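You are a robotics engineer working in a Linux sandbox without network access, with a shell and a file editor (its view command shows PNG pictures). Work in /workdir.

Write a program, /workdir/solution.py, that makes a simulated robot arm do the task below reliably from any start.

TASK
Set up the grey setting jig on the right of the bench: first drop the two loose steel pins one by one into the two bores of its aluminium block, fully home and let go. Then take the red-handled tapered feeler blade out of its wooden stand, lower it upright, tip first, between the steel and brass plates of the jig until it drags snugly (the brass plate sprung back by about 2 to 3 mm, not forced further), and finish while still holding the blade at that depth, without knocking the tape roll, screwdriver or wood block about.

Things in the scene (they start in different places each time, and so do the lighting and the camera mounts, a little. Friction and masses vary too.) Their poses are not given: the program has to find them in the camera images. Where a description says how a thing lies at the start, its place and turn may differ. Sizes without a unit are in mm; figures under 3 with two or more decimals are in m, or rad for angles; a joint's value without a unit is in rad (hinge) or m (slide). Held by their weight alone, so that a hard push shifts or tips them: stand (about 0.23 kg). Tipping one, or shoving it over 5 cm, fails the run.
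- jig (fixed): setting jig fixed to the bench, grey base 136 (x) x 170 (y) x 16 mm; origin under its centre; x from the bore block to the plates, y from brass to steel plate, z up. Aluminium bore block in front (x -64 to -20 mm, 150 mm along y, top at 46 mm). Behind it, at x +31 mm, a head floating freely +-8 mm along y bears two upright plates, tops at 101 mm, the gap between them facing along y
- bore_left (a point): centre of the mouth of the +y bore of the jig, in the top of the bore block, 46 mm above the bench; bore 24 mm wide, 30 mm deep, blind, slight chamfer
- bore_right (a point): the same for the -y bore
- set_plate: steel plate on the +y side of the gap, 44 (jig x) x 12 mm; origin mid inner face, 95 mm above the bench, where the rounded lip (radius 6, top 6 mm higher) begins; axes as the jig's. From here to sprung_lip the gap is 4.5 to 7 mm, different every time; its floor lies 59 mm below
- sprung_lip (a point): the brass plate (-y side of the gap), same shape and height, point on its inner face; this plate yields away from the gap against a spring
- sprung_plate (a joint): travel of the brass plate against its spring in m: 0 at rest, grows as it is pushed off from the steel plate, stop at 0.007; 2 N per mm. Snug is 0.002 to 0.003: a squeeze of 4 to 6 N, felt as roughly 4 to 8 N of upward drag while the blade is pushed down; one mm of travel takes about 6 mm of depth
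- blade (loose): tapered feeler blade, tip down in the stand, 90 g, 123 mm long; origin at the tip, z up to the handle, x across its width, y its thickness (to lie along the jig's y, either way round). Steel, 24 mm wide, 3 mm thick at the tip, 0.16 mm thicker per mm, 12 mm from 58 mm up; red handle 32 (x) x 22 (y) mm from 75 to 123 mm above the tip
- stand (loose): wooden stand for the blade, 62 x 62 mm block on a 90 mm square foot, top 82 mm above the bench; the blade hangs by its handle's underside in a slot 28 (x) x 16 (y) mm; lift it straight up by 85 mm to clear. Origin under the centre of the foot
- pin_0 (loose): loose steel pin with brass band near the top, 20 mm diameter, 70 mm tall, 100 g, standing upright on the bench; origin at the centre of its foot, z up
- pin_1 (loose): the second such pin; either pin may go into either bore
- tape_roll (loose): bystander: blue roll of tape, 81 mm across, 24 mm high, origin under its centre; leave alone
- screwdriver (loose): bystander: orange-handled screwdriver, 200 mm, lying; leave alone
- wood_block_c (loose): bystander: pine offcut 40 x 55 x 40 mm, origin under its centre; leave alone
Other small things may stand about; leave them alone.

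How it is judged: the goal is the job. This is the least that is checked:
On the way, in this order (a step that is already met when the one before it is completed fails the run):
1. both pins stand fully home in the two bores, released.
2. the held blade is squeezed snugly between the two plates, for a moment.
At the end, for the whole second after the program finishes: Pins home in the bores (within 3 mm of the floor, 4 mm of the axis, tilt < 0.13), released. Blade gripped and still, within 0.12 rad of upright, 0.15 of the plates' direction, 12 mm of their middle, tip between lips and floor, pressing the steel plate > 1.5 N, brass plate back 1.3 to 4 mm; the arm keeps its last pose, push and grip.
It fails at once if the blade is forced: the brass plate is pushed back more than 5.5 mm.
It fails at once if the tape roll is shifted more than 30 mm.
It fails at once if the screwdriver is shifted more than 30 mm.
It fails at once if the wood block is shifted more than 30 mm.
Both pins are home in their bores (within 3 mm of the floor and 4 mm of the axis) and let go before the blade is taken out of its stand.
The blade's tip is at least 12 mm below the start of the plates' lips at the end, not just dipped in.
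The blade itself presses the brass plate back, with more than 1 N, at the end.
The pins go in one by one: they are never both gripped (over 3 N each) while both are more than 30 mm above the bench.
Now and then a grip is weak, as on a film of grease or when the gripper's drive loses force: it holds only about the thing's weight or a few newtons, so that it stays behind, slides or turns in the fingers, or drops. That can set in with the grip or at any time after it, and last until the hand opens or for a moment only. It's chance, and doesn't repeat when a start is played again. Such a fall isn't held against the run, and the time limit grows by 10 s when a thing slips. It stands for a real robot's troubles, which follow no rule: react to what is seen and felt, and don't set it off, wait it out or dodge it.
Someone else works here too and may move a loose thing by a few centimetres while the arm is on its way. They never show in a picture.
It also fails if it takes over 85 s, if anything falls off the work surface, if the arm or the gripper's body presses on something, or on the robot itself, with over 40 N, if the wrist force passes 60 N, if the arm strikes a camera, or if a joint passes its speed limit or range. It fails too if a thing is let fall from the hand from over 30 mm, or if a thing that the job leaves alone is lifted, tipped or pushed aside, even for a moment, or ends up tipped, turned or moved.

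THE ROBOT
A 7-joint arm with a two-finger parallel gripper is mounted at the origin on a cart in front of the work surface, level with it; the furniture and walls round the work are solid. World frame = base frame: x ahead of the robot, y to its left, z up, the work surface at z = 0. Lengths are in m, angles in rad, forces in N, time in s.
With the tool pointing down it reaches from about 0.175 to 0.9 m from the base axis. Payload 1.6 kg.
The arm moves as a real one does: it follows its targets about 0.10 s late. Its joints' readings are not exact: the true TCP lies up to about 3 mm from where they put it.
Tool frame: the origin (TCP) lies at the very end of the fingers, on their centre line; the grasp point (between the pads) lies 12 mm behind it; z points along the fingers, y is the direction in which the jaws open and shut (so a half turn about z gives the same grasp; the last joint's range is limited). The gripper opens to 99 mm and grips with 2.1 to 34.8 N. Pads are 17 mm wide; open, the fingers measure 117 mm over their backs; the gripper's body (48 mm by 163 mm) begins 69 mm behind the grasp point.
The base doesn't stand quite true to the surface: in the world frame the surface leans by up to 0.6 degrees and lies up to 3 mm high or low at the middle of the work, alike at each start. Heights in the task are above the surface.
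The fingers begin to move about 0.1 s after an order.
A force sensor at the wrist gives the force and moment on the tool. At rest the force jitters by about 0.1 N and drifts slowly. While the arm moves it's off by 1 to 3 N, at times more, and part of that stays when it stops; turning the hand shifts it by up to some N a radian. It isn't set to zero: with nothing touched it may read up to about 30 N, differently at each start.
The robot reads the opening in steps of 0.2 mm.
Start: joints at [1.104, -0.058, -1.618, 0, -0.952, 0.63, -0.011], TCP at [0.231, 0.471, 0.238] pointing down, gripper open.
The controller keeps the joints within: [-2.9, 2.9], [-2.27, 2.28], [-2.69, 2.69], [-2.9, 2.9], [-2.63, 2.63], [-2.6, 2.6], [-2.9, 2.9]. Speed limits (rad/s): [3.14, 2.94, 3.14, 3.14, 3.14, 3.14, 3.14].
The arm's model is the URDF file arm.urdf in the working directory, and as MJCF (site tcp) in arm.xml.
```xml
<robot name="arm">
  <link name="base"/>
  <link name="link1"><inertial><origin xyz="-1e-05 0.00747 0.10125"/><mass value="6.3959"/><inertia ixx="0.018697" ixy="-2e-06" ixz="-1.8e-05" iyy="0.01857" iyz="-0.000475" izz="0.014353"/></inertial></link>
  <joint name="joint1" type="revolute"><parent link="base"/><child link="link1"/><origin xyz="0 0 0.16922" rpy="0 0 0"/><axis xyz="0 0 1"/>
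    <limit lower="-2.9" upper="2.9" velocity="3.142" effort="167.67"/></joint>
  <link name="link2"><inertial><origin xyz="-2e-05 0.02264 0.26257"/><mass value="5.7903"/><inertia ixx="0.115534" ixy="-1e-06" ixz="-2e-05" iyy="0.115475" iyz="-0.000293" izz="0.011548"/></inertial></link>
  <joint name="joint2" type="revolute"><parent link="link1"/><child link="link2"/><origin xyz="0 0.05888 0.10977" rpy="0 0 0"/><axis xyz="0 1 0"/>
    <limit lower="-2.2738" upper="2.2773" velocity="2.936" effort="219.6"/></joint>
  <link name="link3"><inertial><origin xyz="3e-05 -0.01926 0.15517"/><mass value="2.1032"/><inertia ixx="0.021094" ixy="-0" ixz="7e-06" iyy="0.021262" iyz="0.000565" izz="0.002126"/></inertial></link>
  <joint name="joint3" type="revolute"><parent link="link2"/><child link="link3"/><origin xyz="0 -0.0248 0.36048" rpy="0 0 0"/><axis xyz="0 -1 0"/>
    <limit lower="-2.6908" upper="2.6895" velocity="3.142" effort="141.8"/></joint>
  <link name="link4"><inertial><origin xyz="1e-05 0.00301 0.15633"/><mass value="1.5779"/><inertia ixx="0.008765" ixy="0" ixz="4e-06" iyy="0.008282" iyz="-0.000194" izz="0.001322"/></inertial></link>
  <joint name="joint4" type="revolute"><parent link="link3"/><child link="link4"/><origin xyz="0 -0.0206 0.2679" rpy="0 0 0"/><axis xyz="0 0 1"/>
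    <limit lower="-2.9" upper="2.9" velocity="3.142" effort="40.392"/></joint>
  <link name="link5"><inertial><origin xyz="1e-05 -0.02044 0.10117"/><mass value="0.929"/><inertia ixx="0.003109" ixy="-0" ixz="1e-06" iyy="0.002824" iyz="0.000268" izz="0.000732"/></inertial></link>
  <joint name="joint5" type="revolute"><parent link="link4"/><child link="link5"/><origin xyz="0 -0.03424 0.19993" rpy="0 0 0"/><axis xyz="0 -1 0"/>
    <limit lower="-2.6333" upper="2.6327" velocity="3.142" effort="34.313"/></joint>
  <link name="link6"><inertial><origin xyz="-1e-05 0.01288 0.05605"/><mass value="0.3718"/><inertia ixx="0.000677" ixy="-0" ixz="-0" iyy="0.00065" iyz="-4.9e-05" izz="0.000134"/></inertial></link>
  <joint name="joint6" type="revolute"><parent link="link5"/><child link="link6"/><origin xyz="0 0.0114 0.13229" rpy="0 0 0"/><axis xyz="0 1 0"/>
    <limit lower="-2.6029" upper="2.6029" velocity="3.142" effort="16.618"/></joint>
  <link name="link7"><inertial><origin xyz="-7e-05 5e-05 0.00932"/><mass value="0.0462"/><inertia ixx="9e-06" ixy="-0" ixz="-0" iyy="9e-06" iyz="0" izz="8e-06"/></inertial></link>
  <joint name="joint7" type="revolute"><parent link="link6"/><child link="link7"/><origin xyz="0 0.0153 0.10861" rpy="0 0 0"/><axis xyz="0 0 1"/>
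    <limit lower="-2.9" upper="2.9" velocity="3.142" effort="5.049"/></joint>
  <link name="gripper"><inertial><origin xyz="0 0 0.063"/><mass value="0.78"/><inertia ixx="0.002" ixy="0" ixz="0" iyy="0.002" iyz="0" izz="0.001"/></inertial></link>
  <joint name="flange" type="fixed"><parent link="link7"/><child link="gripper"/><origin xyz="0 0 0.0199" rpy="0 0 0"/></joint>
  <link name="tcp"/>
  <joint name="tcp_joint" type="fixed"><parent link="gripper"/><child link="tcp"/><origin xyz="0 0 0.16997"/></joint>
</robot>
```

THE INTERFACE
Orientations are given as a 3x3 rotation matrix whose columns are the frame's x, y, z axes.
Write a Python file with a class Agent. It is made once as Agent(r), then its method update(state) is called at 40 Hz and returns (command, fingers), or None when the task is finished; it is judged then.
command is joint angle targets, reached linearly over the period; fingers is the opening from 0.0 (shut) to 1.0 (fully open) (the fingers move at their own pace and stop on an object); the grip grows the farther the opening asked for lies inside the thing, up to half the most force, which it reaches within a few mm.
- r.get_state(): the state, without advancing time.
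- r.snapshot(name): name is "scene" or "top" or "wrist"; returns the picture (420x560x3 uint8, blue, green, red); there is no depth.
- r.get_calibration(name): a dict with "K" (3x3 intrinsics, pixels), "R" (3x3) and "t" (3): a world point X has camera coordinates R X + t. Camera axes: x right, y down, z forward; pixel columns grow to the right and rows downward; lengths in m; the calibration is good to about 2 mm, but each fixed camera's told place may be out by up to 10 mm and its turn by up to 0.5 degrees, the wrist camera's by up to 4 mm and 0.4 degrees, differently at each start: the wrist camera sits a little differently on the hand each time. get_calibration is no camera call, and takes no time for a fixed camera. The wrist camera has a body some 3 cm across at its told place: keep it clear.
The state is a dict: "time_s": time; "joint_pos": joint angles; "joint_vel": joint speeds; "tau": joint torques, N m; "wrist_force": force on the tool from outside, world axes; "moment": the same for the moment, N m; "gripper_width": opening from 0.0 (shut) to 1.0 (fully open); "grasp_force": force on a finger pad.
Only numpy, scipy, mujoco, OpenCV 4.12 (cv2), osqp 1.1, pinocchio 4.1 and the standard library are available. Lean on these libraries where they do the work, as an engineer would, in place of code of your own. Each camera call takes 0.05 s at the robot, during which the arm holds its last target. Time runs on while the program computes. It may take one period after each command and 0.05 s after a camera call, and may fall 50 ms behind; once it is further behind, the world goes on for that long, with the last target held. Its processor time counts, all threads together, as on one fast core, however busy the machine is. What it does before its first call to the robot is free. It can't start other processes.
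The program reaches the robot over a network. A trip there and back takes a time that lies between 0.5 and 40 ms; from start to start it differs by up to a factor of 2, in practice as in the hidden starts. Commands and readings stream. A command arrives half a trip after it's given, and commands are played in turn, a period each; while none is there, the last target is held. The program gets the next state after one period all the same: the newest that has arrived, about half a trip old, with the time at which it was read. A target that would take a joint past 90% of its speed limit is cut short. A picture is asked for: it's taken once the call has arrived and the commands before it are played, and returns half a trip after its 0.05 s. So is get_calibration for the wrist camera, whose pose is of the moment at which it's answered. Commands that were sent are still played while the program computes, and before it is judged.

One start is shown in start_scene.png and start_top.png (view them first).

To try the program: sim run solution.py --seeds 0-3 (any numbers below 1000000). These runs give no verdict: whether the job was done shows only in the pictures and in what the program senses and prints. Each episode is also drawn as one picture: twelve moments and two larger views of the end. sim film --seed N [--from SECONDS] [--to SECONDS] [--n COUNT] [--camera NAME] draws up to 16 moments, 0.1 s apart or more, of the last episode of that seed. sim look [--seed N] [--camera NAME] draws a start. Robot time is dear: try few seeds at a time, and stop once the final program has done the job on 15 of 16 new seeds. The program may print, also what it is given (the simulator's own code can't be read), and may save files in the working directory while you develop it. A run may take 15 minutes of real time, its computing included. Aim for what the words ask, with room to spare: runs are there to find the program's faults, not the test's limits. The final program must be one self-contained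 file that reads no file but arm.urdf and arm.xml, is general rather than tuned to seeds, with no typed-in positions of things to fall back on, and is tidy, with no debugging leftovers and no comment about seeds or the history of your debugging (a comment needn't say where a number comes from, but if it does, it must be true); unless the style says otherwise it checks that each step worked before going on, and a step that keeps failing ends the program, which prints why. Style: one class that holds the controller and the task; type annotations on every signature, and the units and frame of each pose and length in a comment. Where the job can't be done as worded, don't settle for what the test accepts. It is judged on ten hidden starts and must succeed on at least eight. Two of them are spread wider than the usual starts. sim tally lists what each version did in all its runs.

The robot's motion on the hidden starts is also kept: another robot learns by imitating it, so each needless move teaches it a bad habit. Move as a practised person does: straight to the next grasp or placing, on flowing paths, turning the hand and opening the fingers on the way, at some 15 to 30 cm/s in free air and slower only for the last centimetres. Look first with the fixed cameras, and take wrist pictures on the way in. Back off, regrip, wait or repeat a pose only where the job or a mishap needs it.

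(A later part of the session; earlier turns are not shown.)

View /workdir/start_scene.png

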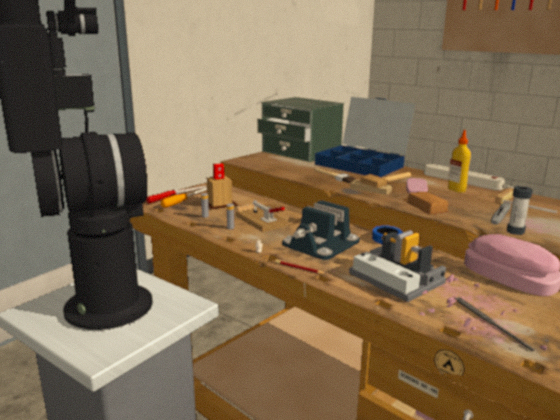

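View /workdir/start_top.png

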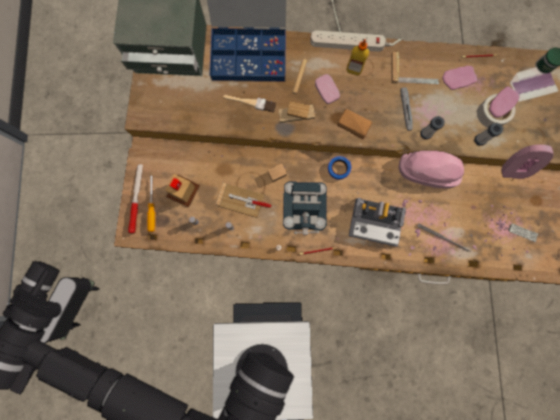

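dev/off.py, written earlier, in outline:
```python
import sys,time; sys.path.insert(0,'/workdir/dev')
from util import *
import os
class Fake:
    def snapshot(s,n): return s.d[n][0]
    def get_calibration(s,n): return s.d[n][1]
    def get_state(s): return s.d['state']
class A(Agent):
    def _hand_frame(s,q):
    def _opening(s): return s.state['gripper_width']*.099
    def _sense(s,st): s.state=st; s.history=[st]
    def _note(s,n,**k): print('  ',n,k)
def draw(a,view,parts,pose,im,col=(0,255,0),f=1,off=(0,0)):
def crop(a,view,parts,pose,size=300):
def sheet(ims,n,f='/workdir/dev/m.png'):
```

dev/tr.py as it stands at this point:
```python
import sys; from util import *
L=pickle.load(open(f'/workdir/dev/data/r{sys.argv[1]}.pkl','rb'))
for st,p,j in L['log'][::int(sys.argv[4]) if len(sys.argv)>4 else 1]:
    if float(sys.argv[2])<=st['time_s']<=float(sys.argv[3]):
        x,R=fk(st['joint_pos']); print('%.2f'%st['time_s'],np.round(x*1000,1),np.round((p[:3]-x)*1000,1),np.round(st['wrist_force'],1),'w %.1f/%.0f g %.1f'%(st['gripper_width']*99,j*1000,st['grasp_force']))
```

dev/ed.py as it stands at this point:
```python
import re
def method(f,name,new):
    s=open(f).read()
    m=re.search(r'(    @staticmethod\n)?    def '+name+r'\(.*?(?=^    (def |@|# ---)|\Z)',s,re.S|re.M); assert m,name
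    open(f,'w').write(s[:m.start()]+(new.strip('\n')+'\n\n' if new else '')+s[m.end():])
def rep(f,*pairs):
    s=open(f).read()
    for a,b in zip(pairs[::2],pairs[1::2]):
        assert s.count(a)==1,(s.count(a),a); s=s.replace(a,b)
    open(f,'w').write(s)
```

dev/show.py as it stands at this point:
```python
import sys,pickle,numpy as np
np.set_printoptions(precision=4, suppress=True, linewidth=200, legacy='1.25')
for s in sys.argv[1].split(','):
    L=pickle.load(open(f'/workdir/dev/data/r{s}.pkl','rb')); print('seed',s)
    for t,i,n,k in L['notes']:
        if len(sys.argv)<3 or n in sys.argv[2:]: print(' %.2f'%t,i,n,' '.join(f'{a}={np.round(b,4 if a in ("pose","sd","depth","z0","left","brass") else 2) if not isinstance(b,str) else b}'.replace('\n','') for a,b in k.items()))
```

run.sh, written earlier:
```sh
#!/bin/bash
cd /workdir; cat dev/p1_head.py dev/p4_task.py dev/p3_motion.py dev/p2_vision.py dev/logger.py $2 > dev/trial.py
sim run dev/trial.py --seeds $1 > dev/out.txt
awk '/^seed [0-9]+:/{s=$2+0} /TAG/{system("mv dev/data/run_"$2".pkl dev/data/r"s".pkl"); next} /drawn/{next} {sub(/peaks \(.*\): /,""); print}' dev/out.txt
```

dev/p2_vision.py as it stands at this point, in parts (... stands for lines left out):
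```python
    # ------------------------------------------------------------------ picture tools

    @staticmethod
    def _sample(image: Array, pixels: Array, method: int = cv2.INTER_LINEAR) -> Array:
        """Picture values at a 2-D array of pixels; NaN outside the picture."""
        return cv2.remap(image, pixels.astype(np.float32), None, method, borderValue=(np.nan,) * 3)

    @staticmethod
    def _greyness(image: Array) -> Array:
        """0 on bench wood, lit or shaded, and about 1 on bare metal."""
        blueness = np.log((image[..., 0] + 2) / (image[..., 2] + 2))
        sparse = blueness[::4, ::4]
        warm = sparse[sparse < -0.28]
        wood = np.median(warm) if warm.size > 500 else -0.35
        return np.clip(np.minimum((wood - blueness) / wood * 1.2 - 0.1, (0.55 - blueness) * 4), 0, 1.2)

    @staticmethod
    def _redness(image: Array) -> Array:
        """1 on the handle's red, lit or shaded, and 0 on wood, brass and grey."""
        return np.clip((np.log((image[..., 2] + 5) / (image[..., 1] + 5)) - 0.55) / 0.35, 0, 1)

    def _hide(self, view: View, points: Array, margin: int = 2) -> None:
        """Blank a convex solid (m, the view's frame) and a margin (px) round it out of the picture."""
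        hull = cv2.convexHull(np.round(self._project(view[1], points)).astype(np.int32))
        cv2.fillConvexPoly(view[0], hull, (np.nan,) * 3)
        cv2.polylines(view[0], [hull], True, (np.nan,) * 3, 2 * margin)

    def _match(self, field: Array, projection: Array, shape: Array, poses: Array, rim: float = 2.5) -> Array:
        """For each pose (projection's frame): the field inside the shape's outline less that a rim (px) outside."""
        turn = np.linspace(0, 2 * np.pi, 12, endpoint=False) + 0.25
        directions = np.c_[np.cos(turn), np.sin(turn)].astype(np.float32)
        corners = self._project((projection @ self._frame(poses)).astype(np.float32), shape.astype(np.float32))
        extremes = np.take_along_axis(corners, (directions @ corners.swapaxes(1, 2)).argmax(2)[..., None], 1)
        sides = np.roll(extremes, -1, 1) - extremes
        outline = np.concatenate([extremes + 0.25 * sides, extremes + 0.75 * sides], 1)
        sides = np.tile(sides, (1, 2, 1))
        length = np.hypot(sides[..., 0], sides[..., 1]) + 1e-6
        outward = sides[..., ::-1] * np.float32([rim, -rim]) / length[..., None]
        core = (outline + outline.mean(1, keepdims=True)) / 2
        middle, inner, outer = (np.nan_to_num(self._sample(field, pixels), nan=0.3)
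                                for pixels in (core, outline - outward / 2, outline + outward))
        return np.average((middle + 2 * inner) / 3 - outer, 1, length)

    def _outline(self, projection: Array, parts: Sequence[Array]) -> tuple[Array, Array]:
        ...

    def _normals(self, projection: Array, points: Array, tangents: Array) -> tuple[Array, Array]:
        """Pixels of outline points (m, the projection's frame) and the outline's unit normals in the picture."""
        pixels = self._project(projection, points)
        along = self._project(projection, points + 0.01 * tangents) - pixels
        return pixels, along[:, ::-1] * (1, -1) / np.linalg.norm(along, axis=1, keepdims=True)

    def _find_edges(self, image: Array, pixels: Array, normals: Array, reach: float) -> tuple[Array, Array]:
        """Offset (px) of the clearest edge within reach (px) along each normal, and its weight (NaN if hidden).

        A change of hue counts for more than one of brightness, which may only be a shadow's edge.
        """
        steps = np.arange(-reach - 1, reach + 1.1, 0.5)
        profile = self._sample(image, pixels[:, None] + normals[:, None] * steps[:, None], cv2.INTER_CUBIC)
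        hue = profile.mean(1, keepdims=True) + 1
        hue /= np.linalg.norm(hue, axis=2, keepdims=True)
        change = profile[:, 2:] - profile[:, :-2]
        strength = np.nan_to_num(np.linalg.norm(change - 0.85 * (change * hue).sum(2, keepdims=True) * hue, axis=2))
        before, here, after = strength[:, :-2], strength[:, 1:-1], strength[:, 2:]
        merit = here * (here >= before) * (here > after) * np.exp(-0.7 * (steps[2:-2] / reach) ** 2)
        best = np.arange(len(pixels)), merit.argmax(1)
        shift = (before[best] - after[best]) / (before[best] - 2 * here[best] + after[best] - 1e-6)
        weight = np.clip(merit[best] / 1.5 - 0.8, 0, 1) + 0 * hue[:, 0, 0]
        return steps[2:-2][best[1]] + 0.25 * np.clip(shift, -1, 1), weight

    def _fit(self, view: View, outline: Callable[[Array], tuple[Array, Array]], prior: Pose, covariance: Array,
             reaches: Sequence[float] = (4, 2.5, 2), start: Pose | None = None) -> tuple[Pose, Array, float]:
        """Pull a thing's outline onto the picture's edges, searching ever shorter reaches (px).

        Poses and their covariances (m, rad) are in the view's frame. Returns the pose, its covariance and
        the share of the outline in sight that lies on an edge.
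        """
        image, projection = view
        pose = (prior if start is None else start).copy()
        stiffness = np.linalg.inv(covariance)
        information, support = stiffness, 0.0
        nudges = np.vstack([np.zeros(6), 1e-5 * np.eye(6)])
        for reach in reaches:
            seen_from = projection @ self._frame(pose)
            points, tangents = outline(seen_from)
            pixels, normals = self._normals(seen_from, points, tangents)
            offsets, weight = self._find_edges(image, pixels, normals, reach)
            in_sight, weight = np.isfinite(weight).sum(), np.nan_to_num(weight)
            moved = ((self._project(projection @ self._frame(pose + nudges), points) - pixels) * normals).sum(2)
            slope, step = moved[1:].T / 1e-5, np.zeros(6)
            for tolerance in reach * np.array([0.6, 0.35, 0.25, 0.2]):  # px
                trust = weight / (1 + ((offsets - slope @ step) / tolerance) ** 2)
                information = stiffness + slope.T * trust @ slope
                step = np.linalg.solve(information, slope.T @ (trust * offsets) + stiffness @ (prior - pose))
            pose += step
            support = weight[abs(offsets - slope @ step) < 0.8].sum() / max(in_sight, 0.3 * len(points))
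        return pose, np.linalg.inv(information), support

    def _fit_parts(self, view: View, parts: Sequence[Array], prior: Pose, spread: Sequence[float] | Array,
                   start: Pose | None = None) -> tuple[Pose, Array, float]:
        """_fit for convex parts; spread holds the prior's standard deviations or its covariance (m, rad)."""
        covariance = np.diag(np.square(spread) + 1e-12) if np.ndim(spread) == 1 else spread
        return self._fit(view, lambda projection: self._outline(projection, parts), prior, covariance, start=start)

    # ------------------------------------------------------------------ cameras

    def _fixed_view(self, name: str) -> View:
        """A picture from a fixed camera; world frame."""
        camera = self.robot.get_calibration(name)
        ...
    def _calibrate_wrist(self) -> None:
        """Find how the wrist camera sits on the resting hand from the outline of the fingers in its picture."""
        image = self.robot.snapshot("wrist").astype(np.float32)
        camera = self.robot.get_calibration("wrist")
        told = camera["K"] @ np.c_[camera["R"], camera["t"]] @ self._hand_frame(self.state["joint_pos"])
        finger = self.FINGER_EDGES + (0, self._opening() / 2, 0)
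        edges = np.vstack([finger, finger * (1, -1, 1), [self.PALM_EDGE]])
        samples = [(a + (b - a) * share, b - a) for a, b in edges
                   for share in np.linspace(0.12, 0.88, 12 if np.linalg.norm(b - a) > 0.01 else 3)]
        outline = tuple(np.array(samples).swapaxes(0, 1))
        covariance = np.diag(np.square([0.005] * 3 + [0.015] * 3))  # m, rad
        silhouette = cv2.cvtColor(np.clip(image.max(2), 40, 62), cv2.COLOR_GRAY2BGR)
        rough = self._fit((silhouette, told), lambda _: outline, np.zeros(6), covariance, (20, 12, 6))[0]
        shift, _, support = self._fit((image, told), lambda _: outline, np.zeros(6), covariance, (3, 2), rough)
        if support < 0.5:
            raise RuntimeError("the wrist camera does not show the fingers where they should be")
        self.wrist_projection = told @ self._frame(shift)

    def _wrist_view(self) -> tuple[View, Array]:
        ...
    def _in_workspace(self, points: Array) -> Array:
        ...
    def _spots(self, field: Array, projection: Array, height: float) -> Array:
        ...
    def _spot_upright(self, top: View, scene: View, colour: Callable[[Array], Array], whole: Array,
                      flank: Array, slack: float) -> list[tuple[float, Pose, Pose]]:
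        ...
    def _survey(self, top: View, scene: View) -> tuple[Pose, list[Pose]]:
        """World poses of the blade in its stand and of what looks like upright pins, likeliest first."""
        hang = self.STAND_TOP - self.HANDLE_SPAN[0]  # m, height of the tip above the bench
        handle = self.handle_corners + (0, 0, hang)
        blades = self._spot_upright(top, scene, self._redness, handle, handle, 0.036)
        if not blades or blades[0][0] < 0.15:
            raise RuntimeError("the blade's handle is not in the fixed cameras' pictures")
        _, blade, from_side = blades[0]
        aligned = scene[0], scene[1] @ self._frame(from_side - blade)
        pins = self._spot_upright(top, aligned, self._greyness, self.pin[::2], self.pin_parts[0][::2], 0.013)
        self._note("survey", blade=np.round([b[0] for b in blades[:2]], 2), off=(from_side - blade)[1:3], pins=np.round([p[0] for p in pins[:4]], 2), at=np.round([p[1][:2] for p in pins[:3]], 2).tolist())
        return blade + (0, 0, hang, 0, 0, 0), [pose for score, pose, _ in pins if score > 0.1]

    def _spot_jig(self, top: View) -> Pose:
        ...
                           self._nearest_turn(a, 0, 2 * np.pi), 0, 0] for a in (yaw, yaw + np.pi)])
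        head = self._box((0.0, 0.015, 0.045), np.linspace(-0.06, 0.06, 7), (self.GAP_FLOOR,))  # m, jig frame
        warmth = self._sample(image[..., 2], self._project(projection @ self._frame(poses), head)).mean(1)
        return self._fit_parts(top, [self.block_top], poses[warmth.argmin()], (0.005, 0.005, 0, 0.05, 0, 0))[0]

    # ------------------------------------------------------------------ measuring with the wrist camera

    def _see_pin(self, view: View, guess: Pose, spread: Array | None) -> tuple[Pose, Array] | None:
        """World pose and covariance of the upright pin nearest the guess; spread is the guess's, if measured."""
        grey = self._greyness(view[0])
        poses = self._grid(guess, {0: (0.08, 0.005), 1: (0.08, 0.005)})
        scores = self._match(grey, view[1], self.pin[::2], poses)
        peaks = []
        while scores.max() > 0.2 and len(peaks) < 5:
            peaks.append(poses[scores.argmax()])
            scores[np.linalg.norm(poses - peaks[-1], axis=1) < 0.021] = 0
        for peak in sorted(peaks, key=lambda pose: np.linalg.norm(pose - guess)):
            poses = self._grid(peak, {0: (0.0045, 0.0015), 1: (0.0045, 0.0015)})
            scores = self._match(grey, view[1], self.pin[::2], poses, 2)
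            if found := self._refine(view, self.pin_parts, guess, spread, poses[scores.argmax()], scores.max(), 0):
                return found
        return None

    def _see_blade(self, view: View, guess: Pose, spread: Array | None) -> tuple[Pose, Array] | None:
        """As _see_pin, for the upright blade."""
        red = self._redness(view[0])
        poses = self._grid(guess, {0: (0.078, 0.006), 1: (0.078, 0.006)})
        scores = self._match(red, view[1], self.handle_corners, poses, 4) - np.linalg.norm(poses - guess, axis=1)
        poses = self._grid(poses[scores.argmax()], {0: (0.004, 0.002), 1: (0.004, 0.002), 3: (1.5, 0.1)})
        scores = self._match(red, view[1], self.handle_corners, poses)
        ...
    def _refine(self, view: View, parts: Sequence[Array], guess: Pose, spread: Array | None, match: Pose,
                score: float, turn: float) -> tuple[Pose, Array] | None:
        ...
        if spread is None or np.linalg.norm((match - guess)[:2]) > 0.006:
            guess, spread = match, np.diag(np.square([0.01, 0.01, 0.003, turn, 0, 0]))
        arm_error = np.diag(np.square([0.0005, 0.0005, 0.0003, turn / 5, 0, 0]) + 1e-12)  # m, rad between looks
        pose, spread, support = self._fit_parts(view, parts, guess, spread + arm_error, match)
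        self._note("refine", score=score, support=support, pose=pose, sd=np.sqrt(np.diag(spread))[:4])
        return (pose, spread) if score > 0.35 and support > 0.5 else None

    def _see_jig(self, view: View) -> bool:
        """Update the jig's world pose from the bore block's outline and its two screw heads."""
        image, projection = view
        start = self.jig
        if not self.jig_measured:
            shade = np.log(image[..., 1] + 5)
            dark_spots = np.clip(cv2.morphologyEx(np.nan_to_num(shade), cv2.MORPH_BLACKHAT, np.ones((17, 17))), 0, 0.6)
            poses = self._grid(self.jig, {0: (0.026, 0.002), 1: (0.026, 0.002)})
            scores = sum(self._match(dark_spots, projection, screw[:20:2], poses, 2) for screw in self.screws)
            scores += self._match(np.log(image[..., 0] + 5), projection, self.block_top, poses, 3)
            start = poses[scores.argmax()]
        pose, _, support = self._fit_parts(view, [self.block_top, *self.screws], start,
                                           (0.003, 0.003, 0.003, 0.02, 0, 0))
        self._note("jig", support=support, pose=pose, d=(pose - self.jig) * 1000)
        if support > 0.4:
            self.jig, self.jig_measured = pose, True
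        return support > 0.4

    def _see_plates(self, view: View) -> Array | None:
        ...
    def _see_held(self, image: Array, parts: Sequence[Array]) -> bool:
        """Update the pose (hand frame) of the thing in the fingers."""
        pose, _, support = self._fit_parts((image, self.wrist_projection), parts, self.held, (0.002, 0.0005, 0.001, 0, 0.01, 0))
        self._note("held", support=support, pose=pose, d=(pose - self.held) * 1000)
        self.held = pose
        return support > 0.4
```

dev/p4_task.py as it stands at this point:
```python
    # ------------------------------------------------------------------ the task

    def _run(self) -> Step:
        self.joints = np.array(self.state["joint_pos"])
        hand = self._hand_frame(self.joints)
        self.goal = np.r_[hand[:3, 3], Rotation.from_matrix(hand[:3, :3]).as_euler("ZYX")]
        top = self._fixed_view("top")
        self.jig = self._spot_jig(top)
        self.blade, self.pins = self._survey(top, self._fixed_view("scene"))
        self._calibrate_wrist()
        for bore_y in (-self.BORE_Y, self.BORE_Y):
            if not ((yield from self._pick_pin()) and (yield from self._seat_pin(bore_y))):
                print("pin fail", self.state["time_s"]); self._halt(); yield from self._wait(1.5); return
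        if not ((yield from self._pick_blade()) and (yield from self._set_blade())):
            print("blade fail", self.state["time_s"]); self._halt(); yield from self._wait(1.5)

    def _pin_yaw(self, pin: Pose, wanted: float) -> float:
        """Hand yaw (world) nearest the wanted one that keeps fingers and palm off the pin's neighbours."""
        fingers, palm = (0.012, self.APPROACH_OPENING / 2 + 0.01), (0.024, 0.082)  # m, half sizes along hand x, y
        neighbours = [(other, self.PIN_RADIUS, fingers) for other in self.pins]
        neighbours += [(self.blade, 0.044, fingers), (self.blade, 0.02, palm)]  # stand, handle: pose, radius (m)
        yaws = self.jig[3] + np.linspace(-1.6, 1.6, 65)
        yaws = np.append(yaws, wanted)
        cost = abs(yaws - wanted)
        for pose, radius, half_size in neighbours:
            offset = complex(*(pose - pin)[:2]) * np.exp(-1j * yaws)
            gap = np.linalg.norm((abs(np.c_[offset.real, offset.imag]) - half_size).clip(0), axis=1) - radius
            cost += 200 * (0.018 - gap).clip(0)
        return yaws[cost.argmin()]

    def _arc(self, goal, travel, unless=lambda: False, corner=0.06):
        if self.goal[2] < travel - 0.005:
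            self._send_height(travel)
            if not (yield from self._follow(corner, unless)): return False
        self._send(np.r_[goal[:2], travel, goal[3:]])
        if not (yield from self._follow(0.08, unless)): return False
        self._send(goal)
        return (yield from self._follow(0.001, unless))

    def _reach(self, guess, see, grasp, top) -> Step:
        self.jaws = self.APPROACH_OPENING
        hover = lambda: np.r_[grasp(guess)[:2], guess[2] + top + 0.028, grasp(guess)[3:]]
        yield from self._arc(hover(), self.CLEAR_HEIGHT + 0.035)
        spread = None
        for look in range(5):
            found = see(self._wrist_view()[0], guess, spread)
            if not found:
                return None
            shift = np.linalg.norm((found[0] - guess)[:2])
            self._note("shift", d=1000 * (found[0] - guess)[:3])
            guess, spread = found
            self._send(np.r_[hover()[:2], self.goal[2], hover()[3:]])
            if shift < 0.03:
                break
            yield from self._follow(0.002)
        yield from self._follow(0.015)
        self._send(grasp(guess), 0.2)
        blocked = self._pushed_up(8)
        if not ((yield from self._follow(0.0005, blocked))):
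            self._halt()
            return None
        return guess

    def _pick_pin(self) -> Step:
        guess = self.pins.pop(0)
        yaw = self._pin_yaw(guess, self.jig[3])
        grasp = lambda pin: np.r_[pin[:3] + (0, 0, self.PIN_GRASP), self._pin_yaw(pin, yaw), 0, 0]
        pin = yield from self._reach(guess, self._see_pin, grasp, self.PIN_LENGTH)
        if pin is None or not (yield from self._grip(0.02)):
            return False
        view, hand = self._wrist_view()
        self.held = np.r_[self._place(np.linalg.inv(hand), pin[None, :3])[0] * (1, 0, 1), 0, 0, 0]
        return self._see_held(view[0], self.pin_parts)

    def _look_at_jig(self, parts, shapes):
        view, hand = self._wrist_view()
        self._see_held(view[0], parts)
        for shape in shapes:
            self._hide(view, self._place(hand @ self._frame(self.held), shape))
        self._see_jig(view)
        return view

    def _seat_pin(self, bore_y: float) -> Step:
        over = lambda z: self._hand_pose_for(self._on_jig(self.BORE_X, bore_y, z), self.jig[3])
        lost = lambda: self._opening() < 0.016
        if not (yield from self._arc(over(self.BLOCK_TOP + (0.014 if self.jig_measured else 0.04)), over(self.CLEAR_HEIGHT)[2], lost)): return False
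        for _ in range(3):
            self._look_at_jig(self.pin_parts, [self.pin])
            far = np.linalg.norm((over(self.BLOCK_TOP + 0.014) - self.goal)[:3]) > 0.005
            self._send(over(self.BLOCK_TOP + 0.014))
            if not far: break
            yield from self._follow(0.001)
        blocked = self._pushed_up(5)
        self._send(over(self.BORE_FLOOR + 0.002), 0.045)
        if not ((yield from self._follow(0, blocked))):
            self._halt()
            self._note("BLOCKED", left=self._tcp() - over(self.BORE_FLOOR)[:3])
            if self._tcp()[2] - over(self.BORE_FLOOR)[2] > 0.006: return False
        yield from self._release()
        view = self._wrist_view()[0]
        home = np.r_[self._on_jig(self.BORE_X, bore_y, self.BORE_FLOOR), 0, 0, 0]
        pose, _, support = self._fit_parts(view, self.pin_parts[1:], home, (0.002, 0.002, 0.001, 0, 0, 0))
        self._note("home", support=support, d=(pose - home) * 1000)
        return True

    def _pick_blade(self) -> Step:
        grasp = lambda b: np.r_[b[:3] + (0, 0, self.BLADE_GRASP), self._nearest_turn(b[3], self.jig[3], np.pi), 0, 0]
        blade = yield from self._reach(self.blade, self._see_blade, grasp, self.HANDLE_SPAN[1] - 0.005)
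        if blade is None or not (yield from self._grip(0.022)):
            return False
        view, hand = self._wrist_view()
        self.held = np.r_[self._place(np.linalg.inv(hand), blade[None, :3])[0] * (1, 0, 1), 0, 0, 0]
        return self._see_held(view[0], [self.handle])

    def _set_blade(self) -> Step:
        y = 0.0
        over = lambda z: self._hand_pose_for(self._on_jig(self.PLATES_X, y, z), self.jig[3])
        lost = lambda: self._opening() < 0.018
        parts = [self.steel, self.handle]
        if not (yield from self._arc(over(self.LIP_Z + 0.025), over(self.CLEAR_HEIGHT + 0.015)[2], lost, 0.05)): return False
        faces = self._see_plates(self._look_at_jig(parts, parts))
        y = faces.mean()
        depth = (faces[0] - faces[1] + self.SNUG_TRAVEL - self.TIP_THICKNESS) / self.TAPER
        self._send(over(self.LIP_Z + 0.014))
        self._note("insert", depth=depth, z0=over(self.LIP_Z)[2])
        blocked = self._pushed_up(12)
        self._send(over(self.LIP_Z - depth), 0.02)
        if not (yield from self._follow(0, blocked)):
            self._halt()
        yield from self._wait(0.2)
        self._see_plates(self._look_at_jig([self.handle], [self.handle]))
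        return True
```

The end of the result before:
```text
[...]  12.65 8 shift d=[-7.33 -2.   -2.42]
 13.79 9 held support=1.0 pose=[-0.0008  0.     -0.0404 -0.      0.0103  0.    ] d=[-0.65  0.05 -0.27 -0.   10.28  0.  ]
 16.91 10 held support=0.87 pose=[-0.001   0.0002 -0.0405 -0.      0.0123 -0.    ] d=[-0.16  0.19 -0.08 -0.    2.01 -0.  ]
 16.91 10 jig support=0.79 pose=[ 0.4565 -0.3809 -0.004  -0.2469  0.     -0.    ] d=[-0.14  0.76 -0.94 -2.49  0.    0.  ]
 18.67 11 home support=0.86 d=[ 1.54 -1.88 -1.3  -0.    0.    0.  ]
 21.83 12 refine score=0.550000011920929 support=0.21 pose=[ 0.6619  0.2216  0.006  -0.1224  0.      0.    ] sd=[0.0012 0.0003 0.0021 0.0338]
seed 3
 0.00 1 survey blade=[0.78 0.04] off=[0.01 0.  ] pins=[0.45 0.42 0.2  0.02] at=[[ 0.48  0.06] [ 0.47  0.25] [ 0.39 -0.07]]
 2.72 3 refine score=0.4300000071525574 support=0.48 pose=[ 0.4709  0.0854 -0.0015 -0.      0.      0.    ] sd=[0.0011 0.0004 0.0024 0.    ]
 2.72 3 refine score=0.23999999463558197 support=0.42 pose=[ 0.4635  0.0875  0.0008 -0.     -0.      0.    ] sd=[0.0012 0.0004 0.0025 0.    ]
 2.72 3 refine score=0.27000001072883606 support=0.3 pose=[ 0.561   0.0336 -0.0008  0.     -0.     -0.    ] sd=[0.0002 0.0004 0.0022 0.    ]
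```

```bash
cd /workdir; cat >> dev/off.py <<'E'
r=Fake(); a=A(r)
def load(s): return pickle.load(open(f'/workdir/dev/data/r{s}.pkl','rb'))
def view(p):
    r.d={'wrist':(p['im'],0),'state':p['state']}; a.wrist_projection=p['W']; return a._wrist_view()[0][0],p['P']
def note(L,i,n): return [k for t,j,m,k in L['notes'] if j==i and m==n]
E
cat > dev/t.py <<'E'
from off import *
ims=[]
for s,i,parts,f in ((1,3,a.pin_parts,a._greyness),(3,3,a.pin_parts,a._greyness),(2,12,[a.handle],a._redness)):
    L=load(s); v=view(L['pics'][i]); p=note(L,i,'refine')[0]['pose']
    ims+=[crop(a,v,parts,p,400),crop(a,(np.dstack([f(v[0])*200]*3),v[1]),parts,p,400)]
L=load(0); v=view(L['pics'][14]); J=note(L,14,'jig')[0]['pose']; ims+=[crop(a,(v[0]*1.5,v[1]),[a.plate+[0,-.0069,0],a.plate+[0,.0196,0]],J,400),crop(a,v,[a.block_top,*a.screws],J,400)]
sheet(ims,4)
E
python3 dev/t.py;  python3 dev/tr.py 2 12.3 14 3; python3 dev/tr.py 2 16.6 18.8 3
```

View /workdir/dev/m.png

```text
12.36 [507.3 174.3 132.9] [  1.8   4.8 -18.1] [-2.9 -2.7 -9.8] w 48.0/48 g 0.0
12.43 [508.1 177.8 122. ] [  1.    1.4 -16. ] [-2.6 -3.1 -9.9] w 48.0/48 g 0.0
12.51 [508.2 178.6 111.6] [  0.9   0.6 -11.2] [ -2.3  -4.7 -10.2] w 48.0/48 g 0.0
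12.58 [507.7 178.4 103.5] [ 1.3  0.8 -5.2] [ -2.8  -4.2 -10.9] w 48.0/48 g 0.0
12.72 [508.  178.6  97.9] [ 0.6  0.4 -0.5] [-2.4 -4.  -9.8] w 48.0/48 g 0.0
12.80 [508.8 178.9  98.1] [-1.4 -0.1 -3.3] [-2.6 -3.4 -9.8] w 48.0/48 g 0.0
12.88 [509.1 179.   97.6] [-2.9 -0.6 -7.9] [-2.8 -3.4 -9.4] w 48.0/48 g 0.0
12.95 [508.4 178.8  94.9] [ -3.3  -0.7 -12.8] [-2.5 -4.3 -9.4] w 48.0/48 g 0.0
13.03 [507.1 178.4  89.5] [ -3.3  -0.6 -16.9] [-3.2 -3.5 -8.9] w 48.0/48 g 0.0
13.10 [505.6 177.9  81.2] [ -3.1  -0.5 -18.6] [-2.2 -3.2 -9.6] w 48.0/48 g 0.0
13.18 [503.9 177.4  70.7] [ -2.1  -0.2 -17.6] [ -2.6  -4.  -10.1] w 48.0/48 g 0.0
13.25 [502.1 176.9  59.8] [ -0.3   0.3 -14.2] [-2.8 -2.5 -9.8] w 48.0/48 g 0.0
13.32 [500.9 176.7  50.2] [ 0.9  0.5 -9.5] [ -2.6  -3.  -10.7] w 48.0/48 g 0.0
13.40 [500.7 176.7  43. ] [ 1.1  0.5 -4.8] [ -2.6  -3.9 -10.5] w 48.0/48 g 0.0
13.47 [500.8 176.8  38.6] [ 0.9  0.4 -1. ] [ -2.4  -3.8 -10.5] w 48.0/8 g 0.0
13.55 [501.2 176.9  37. ] [0.6 0.3 0.6] [ -3.   -3.7 -10.5] w 48.0/8 g 0.0
13.62 [501.6 177.1  37.1] [0.2 0.1 0.4] [-2.8 -4.  -9.9] w 40.6/8 g 0.0
13.70 [501.9 177.2  37.6] [-0.1 -0.   0. ] [ -2.8  -3.9 -10.1] w 23.2/8 g 0.0
13.84 [502.  177.3  37.9] [-0.3 -0.1  0. ] [ -2.8  -3.7 -11.1] w 19.5/8 g 17.4
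13.92 [502.  177.3  37.9] [-0.3 -0.1  2.5] [ -2.7  -3.6 -11.1] w 19.5/8 g 17.4
13.99 [502.1 177.3  38.4] [-0.3 -0.1  8. ] [ -2.5  -3.6 -11.3] w 19.5/8 g 17.4
16.62 [ 427.2 -321.6  134.8] [  0.   -6.1 -19. ] [ -3.4  -4.  -11.4] w 19.5/8 g 17.4
16.69 [ 426.7 -326.   123.4] [  0.5  -2.  -16.9] [ -3.6  -4.  -11.5] w 19.5/8 g 17.4
16.77 [ 426.4 -327.1  112.4] [  0.8  -0.8 -12. ] [ -3.6  -4.6 -11.1] w 19.5/8 g 17.4
16.84 [ 426.1 -326.8  103.7] [ 1.1 -1.1 -5.9] [ -3.1  -3.9 -11.6] w 19.5/8 g 17.4
16.98 [ 426.3 -326.9   97.5] [ 0.9 -0.9 -0.3] [ -3.   -3.7 -11.6] w 19.5/8 g 17.4
17.06 [ 427.1 -327.6   97.6] [ 0.1 -0.2 -1.1] [ -2.5  -3.7 -10.9] w 19.5/8 g 17.4
17.13 [ 427.5 -327.9   97.7] [-0.3  0.2 -2.5] [ -2.9  -3.7 -11.2] w 19.5/8 g 17.4
17.21 [ 427.8 -328.2   97.4] [-0.6  0.6 -4. ] [ -3.1  -3.6 -11. ] w 19.5/8 g 17.4
17.28 [ 427.9 -328.2   96.2] [-0.6  0.7 -5.2] [ -2.8  -3.7 -10.6] w 19.5/8 g 17.4
17.36 [ 427.7 -327.9   93.9] [-0.5  0.6 -5.9] [ -2.9  -3.1 -10.8] w 19.5/8 g 17.4
17.43 [ 427.5 -327.7   90.9] [-0.2  0.4 -6.2] [ -2.9  -3.7 -11.2] w 19.5/8 g 17.4
17.51 [ 427.3 -327.5   87.4] [-0.1  0.2 -6.1] [ -2.7  -3.9 -11.4] w 19.5/8 g 17.4
17.58 [ 427.2 -327.4   83.8] [ 0.1  0.  -5.9] [ -2.3  -3.8 -10.7] w 19.5/8 g 17.4
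17.66 [ 427.1 -327.3   80.2] [ 0.1 -0.  -5.7] [ -3.3  -4.  -11. ] w 19.5/8 g 17.4
17.73 [ 427.1 -327.3   76.8] [ 0.1 -0.  -5.7] [ -3.1  -4.1 -11.3] w 19.5/8 g 17.4
17.81 [ 427.1 -327.3   73.5] [ 0.1  0.  -5.7] [ -2.6  -3.6 -10.8] w 19.5/8 g 17.4
17.88 [ 427.2 -327.3   70.2] [ 0.1  0.  -5.7] [ -2.9  -3.9 -11.1] w 19.5/8 g 17.4
17.96 [ 427.2 -327.3   66.8] [ 0.   0.  -5.4] [ -3.1  -3.9 -11.2] w 19.5/8 g 17.4
18.03 [ 427.1 -327.3   63.6] [ 0.1  0.  -4.6] [ -3.1  -4.3 -10.4] w 19.5/8 g 17.4
18.11 [ 427.1 -327.3   60.6] [ 0.2 -0.  -3.6] [ -2.7  -3.4 -11.1] w 19.5/8 g 17.4
18.18 [ 427.  -327.2   58.2] [ 0.2 -0.1 -2.6] [ -2.3  -4.1 -11. ] w 19.5/8 g 17.4
18.26 [ 427.1 -327.2   56.4] [ 0.1 -0.1 -1.6] [ -2.4  -3.6 -10.6] w 19.5/8 g 17.4
18.33 [ 427.1 -327.2   55.3] [ 0.1 -0.1 -0.7] [ -2.7  -3.7 -11.1] w 19.5/8 g 17.4
18.41 [ 427.2 -327.3   54.8] [ 0.  -0.  -0.2] [ -2.6  -3.5 -10.8] w 19.5/8 g 17.4
18.48 [ 427.2 -327.3   54.6] [-0.   0.  -0.1] [ -2.8  -3.6 -11. ] w 19.5/48 g 17.4
18.56 [ 427.3 -327.3   54.6] [-0.1  0.  -0.1] [ -2.8  -3.6 -10.6] w 19.8/48 g 2.6
18.69 [ 427.3 -327.4   54.7] [-0.1  0.1 -0. ] [-2.9 -3.8 -9.9] w 43.0/48 g 0.0
18.77 [ 427.3 -327.4   54.7] [-0.1  0.1  1.6] [-2.7 -3.7 -9.9] w 46.9/48 g 0.0
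```

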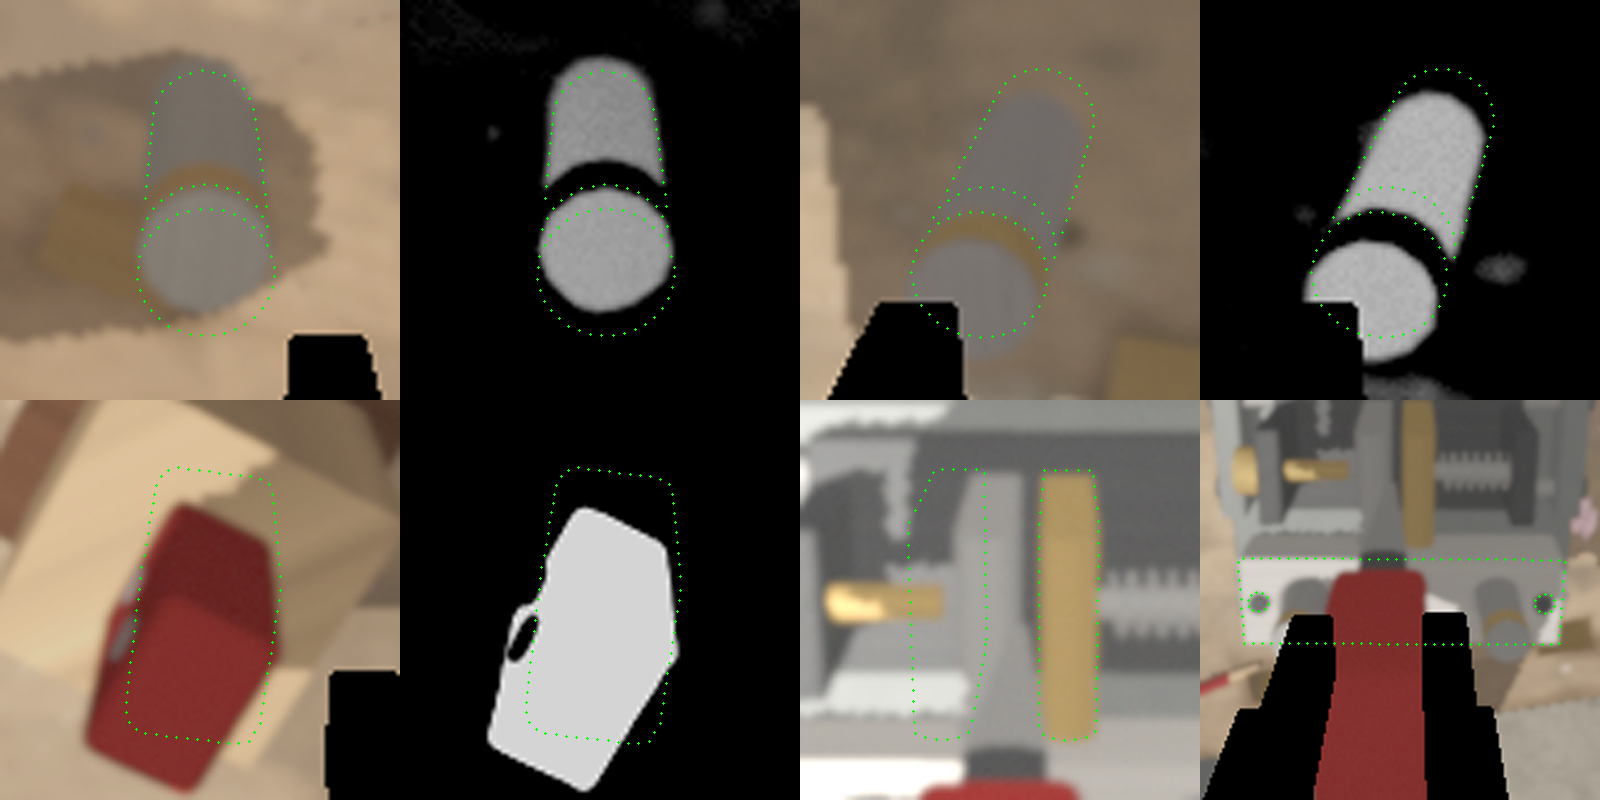

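```bash
cd /workdir/dev; python3 - <<'E'
from ed import *
f='p2_vision.py'
method(f,'_find_edges','''
    @staticmethod
    def _contrast(one: Array, other: Array, mean: Array) -> Array:
        """Difference of colours about a mean colour. Brightness counts little, as it may be only a shadow."""
        hue = (mean + 1) / np.sqrt(np.einsum("...i,...i", mean + 1, mean + 1))[..., None]
        change = one - other
        return np.sqrt(np.einsum("...i,...i", change, change) - 0.975 * np.einsum("...i,...i", change, hue) ** 2)

    def _find_edges(self, image: Array, pixels: Array, normals: Array, reach: float) -> tuple[Array, Array]:
        """Offset (px) of the clearest edge within reach (px) along each normal, and its weight (NaN if hidden)."""
        steps = np.arange(-reach - 1, reach + 1.1, 0.5)
        profile = self._sample(image, pixels[:, None] + normals[:, None] * steps[:, None], cv2.INTER_CUBIC)
        mean = profile.mean(1, keepdims=True)
        strength = np.nan_to_num(self._contrast(profile[:, 2:], profile[:, :-2], mean))
        before, here, after = strength[:, :-2], strength[:, 1:-1], strength[:, 2:]
        merit = here * (here >= before) * (here > after) * np.exp(-0.7 * (steps[2:-2] / reach) ** 2)
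        best = np.arange(len(pixels)), merit.argmax(1)
        shift = (before[best] - after[best]) / (before[best] - 2 * here[best] + after[best] - 1e-6)
        weight = np.where(np.isnan(mean[:, 0, 0]), np.nan, np.clip(merit[best] / 1.5 - 0.7, 0, 1))
        return steps[2:-2][best[1]] + 0.25 * np.clip(shift, -1, 1), weight

    def _search_edges(self, view: View, parts: Sequence[Array], poses: Array) -> Pose:
        """Of a grid of poses (the view's frame), the one that puts most of the parts' outline on edges."""
        seen_from = (view[1] @ self._frame(poses)).astype(np.float32)
        points, tangents = self._outline(seen_from[len(poses) // 2], parts)
        normals = self._normals(seen_from[len(poses) // 2], points, tangents)[1].astype(np.float32)
        pixels = self._project(seen_from, points.astype(np.float32))
        one, other = self._sample(view[0], pixels + normals), self._sample(view[0], pixels - normals)
        strength = np.nan_to_num(self._contrast(one, other, one + other), nan=2.0)
        return poses[(strength / (strength + 10)).mean(1).argmax()]
''')
rep(f,'''            poses = self._grid(peak, {0: (0.0045, 0.0015), 1: (0.0045, 0.0015)})
            scores = self._match(grey, view[1], self.pin[::2], poses, 2)
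            if found := self._refine(view, self.pin_parts, guess, spread, poses[scores.argmax()], scores.max(), 0):
                return found
''','''            if (pose := self._refine(view, grey, self.pin_parts, peak, (0.005, 0.005, 0.002, 0, 0, 0))) is not None:
                return pose
''','''guess: Pose, spread: Array | None) -> tuple[Pose, Array] | None:
        """World pose and covariance of the upright pin nearest the guess; spread is the guess's, if measured."""''','''guess: Pose) -> Pose | None:
        """World pose of the upright pin nearest the guess."""''')
method(f,'_see_blade','''
    def _see_blade(self, view: View, guess: Pose) -> Pose | None:
        """World pose of the upright blade near the guess."""
        red, pose = self._redness(view[0]), guess
        for spans in ({0: (0.08, 0.005), 1: (0.08, 0.005)}, {0: (0.009, 0.003), 1: (0.009, 0.003), 3: (1.5, 0.15)},
                      {0: (0.003, 0.0015), 1: (0.003, 0.0015), 3: (0.2, 0.04)}):
            poses = self._grid(pose, spans)
            pose = poses[self._match(red, view[1], self.handle_corners, poses, 1200 * spans[0][1]).argmax()]
        return self._refine(view, red, [self.handle], pose, (0.005, 0.005, 0.002, 0.1, 0, 0))
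''')
method(f,'_refine','''
    def _refine(self, view: View, colour: Array, parts: Sequence[Array], rough: Pose,
                spread: Sequence[float]) -> Pose | None:
        """Exact world pose from a rough one, or None unless both edges and colour bear it out."""
        start = self._search_edges(view, parts, self._grid(rough, {0: (0.009, 0.001), 1: (0.009, 0.001)}))
        pose, support = self._fit_parts(view, parts, start, spread)
        score = self._match(colour, view[1], np.vstack(parts), pose[None])[0]
        self._note("refine", score=score, support=support, pose=pose)
        return pose if score > 0.25 and support > 0.6 else None
''')
method(f,'_see_jig','''
    def _see_jig(self, view: View) -> bool:
        """Update the jig's world pose from the bore block's outline and its two screw heads."""
        parts, reach = [self.block_top, *self.screws], 0.004 if self.jig_measured else 0.03  # m
        start = self._search_edges(view, parts, self._grid(self.jig, {0: (reach, 0.0015), 1: (reach, 0.0015)}))
        pose, support = self._fit_parts(view, parts, start, (0.003, 0.003, 0.003, 0.02, 0, 0))
        self._note("jig", support=support, pose=pose, d=(pose - self.jig) * 1000)
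        if support > 0.4:
            self.jig, self.jig_measured = pose, True
        return support > 0.4
''')
method(f,'_see_plates','''
    def _see_plates(self, view: View, gaps: tuple[float, float]) -> Array | None:
        """Jig y (m) of the inner faces of the steel and the brass plate, given the range of their gap (m)."""
        view = view[0], view[1] @ self._frame(self.jig)
        yellow = np.log((view[0][..., 2] + 2) / (view[0][..., 0] + 2))
        poses = self._grid(np.array([0, -0.010, 0, 0, 0, 0]), {1: (0.015, 0.0005)})  # of the plate's mid-plane
        start = poses[self._match(yellow, view[1], self.plate, poses).argmax()]
        brass, brass_support = self._fit_parts(view, [self.plate], start, (0.001, 0.002, 0.001, 0.005, 0, 0.005))
        beside = brass + np.r_[self._frame(brass)[:3, 1] * (2 * self.LIP_RADIUS + np.mean(gaps)), 0, 0, 0]
        start = self._search_edges(view, [self.plate], self._grid(beside, {1: (np.ptp(gaps) / 2, 0.00025)}))
        steel, steel_support = self._fit_parts(view, [self.plate], start, (0, 0.002, 0, 0, 0, 0))
        middles = self._place(self._frame(np.array([steel, brass])), np.array([[self.PLATES_X, 0, self.LIP_Z]]))
        faces = middles[:, 0, 1] + (-self.LIP_RADIUS, self.LIP_RADIUS)
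        self._note("plates", sup=(steel_support, brass_support), faces=faces * 1000, gap=1000 * (faces[0] - faces[1]), brass=brass)
        return faces if brass_support > 0.5 and steel_support > 0.25 else None
''')
method(f,'_fit_parts','''
    def _fit_parts(self, view: View, parts: Sequence[Array], prior: Pose,
                   spread: Sequence[float]) -> tuple[Pose, float]:
        """_fit for the outline of convex parts."""
        return self._fit(view, lambda projection: self._outline(projection, parts), prior, spread, prior, (3, 2, 1.5))
''')
rep(f,'''prior: Pose, covariance: Array,
             reaches: Sequence[float] = (4, 2.5, 2), start: Pose | None = None) -> tuple[Pose, Array, float]:''','''prior: Pose,
             spread: Sequence[float], start: Pose, reaches: Sequence[float]) -> tuple[Pose, float]:''',
'''Poses and their covariances (m, rad) are in the view's frame. Returns the pose, its covariance and
        the share of''','''Poses are in the view's frame; spread holds the prior's standard deviations (m, rad). Returns the pose
        and the share of''','''        pose = (prior if start is None else start).copy()
        stiffness = np.linalg.inv(covariance)
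        information, support = stiffness, 0.0
''','''        pose, support = start.copy(), 0.0
        stiffness = np.diag(1 / (np.square(spread) + 1e-12))
''',"return pose, np.linalg.inv(information), support","return pose, support",
"covariance = np.diag(np.square([0.005] * 3 + [0.015] * 3))  # m, rad","none, spread = np.zeros(6), [0.005] * 3 + [0.015] * 3  # shift of the hand in its own frame; m, rad",
"np.zeros(6), covariance, (20, 12, 6))","none, spread, none, (20, 12, 6))","shift, _, support","shift, support","np.zeros(6), covariance, (3, 2), rough)","none, spread, rough, (3, 2))",
"pose, _, support = self._fit_parts((image","pose, support = self._fit_parts((image",
"        aligned = scene","""        poses = self._grid(blade, {0: (0.004, 0.002), 1: (0.004, 0.002), 3: (1.55, 0.1)})
        yaw = poses[self._match(self._redness(top[0]), top[1], handle, poses, 1).argmax(), 3]
        aligned = scene""","blade + (0, 0, hang, 0, 0, 0)","blade + (0, 0, hang, yaw, 0, 0)",'''"survey", blade''','''"survey", yaw=yaw, blade''')
rep('p4_task.py',"        spread = None\n","",", guess, spread)\n            if not found:",", guess)\n            if found is None:","np.linalg.norm((found[0] - guess)","np.linalg.norm((found - guess)","(found[0] - guess)[:3]","(found - guess)[:4]","guess, spread = found","guess = found",
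"pose, _, support = self._fit_parts(view, self.pin_parts[1:], home, (0.002, 0.002, 0.001, 0, 0, 0))","pose, support = self._fit_parts(view, self.pin_parts[1:], self._search_edges(view, self.pin_parts[1:], self._grid(home, {0: (0.005, 0.0005), 1: (0.005, 0.0005)})), (0.002, 0.002, 0.0, 0, 0, 0))",
"self._look_at_jig(parts, parts))","self._look_at_jig(parts, parts), (0.004, 0.0075))","self._look_at_jig([self.handle], [self.handle]))","self._look_at_jig([self.handle], [self.handle]), (0.0045, 0.012))","0.002), 0.045)","0.002), 0.06)","((yield from self._follow(0, blocked)))","((yield from self._follow(0.0005, blocked)))")
E
./run.sh 0-3; python3 show.py 0,1,2,3 survey refine shift home plates insert BLOCKED
```

```text
seed 0: ran (29.2 s)
  {'wrist_N': 2.12, 'joint_speed': 0.19}
  printed:
seed 1: ran (11.32 s)
  {'wrist_N': 2.03, 'joint_speed': 0.2}
  printed:
    pin fail 8.3167
seed 2: ran (31.17 s)
  {'wrist_N': 1.9, 'joint_speed': 0.27}; upsets: ['pin_0 was moved 19 mm at 1.9 s']
  printed:
seed 3: ran (32.52 s)
  {'wrist_N': 1.79, 'joint_speed': 0.3}; upsets: ['pin_0 was moved 25 mm at 1.5 s']
  printed:
4 run
seed 0
 0.00 1 survey yaw=0.3 blade=[0.68 0.03] off=[0.   0.01] pins=[0.41 0.4  0.24 0.12] at=[[0.5  0.12] [0.47 0.07] [0.56 0.03]]
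 2.58 3 refine score=0.75 support=0.92 pose=[ 0.4915  0.1248 -0.0021 -0.      0.      0.    ]
 2.58 3 shift d=[-4.55  0.33 -2.11 -0.  ]
 8.90 7 home support=0.75 d=[ 3.35 -1.51 -0.    0.   -0.    0.  ]
 11.82 8 refine score=0.6899999976158142 support=0.74 pose=[ 0.4653  0.0665 -0.0019 -0.      0.      0.    ]
 11.82 8 shift d=[-5.3   0.23 -1.91 -0.  ]
 17.02 11 home support=0.78 d=[ 2.3  -0.89 -0.    0.   -0.   -0.  ]
 20.09 12 refine score=0.8999999761581421 support=0.89 pose=[ 0.6396  0.2265  0.0064  0.2724 -0.      0.    ]
 20.09 12 shift d=[ -6.97   0.86  -0.64 -27.64]
 24.62 14 plates sup=[0.75 1.  ] faces=[ 4.59 -0.79] gap=5.39 brass=[-0.0002 -0.0068  0.0001  0.0003  0.     -0.0001]
 24.62 14 insert depth=0.0305 z0=0.1791
 27.69 15 plates sup=[0.54 0.87] faces=[ 5.4  -2.09] gap=7.49 brass=[-0.0005 -0.0081  0.0002  0.0003 -0.      0.0003]
seed 1
 0.00 1 survey yaw=-0.1 blade=[0.86 0.03] off=[-0.02  0.01] pins=[0.28 0.28 0.04 0.03] at=[[ 0.46  0.22] [ 0.46  0.11] [ 0.39 -0.05]]
 2.23 3 refine score=0.5600000023841858 support=0.98 pose=[ 0.4634  0.2055 -0.0013 -0.      0.      0.    ]
 2.23 3 shift d=[  6.98 -12.25  -1.32  -0.  ]
 8.32 6 BLOCKED left=[-0.0002  0.0001  0.0254]
seed 2
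 0.00 1 survey yaw=-0.9 blade=[0.75 0.02] off=[0.02 0.  ] pins=[0.46 0.42 0.13 0.05] at=[[ 0.5   0.11] [ 0.51  0.18] [ 0.4  -0.06]]
 2.61 3 refine score=0.6100000143051147 support=0.83 pose=[ 0.5045  0.0989 -0.0021  0.      0.      0.    ]
 2.61 3 shift d=[  7.84 -12.12  -2.13   0.  ]
 8.88 7 home support=0.73 d=[ 4.25 -0.64 -0.   -0.    0.    0.  ]
 12.28 8 refine score=0.5400000214576721 support=0.86 pose=[ 0.5024  0.177  -0.0012 -0.      0.      0.    ]
 12.28 8 shift d=[-6.74 -2.21 -1.18 -0.  ]
 17.89 11 home support=0.82 d=[ 2.87 -0.84 -0.    0.   -0.   -0.  ]
 21.06 12 refine score=0.8299999833106995 support=0.85 pose=[ 0.6542  0.2268  0.0053 -0.531  -0.      0.    ]
 21.06 12 shift d=[-13.14  -4.41  -1.68 368.96]
 26.21 14 plates sup=[0.67 1.  ] faces=[ 2.52 -4.11] gap=6.63 brass=[-0.001  -0.0102  0.0004 -0.0004 -0.     -0.0007]
 26.21 14 insert depth=0.0383 z0=0.1797
 29.68 15 plates sup=[0.58 0.9 ] faces=[ 3.28 -5.08] gap=8.36 brass=[-0.0008 -0.011   0.0002 -0.0009 -0.      0.0003]
seed 3
 0.00 1 survey yaw=-0.8 blade=[0.78 0.04] off=[0.01 0.  ] pins=[0.45 0.42 0.2  0.02] at=[[ 0.48  0.06] [ 0.47  0.25] [ 0.39 -0.07]]
 2.72 3 refine score=0.49000000953674316 support=0.95 pose=[ 0.467   0.0866 -0.0009 -0.      0.      0.    ]
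 2.72 3 shift d=[-12.35  27.89  -0.95  -0.  ]
 3.33 4 refine score=0.49000000953674316 support=0.96 pose=[ 0.4663  0.0867 -0.0024  0.      0.      0.    ]
 3.33 4 shift d=[-0.66  0.18 -1.42  0.  ]
 9.65 8 home support=0.88 d=[ 2.28  0.4  -0.   -0.    0.   -0.  ]
 13.32 9 refine score=0.5600000023841858 support=0.94 pose=[ 0.4716  0.2567 -0.0008  0.      0.      0.    ]
 13.32 9 shift d=[ 1.4   7.04 -0.76  0.  ]
 19.28 12 home support=0.61 d=[ 2.46  1.63 -0.   -0.    0.   -0.  ]
 22.50 13 refine score=0.8399999737739563 support=0.84 pose=[ 0.632   0.2465  0.0059 -0.4404 -0.      0.    ]
 22.50 13 shift d=[ -2.28   5.64  -1.13 359.6 ]
 27.62 15 plates sup=[0.82 0.94] faces=[ 2.28 -4.16] gap=6.44 brass=[-0.0006 -0.0102  0.0002 -0.0003 -0.     -0.0003]
 27.62 15 insert depth=0.0371 z0=0.1794
 31.02 16 plates sup=[0.73 0.86] faces=[ 2.85 -5.47] gap=8.32 brass=[-0.0003 -0.0115  0.0001 -0.0005 -0.     -0.0003]
```

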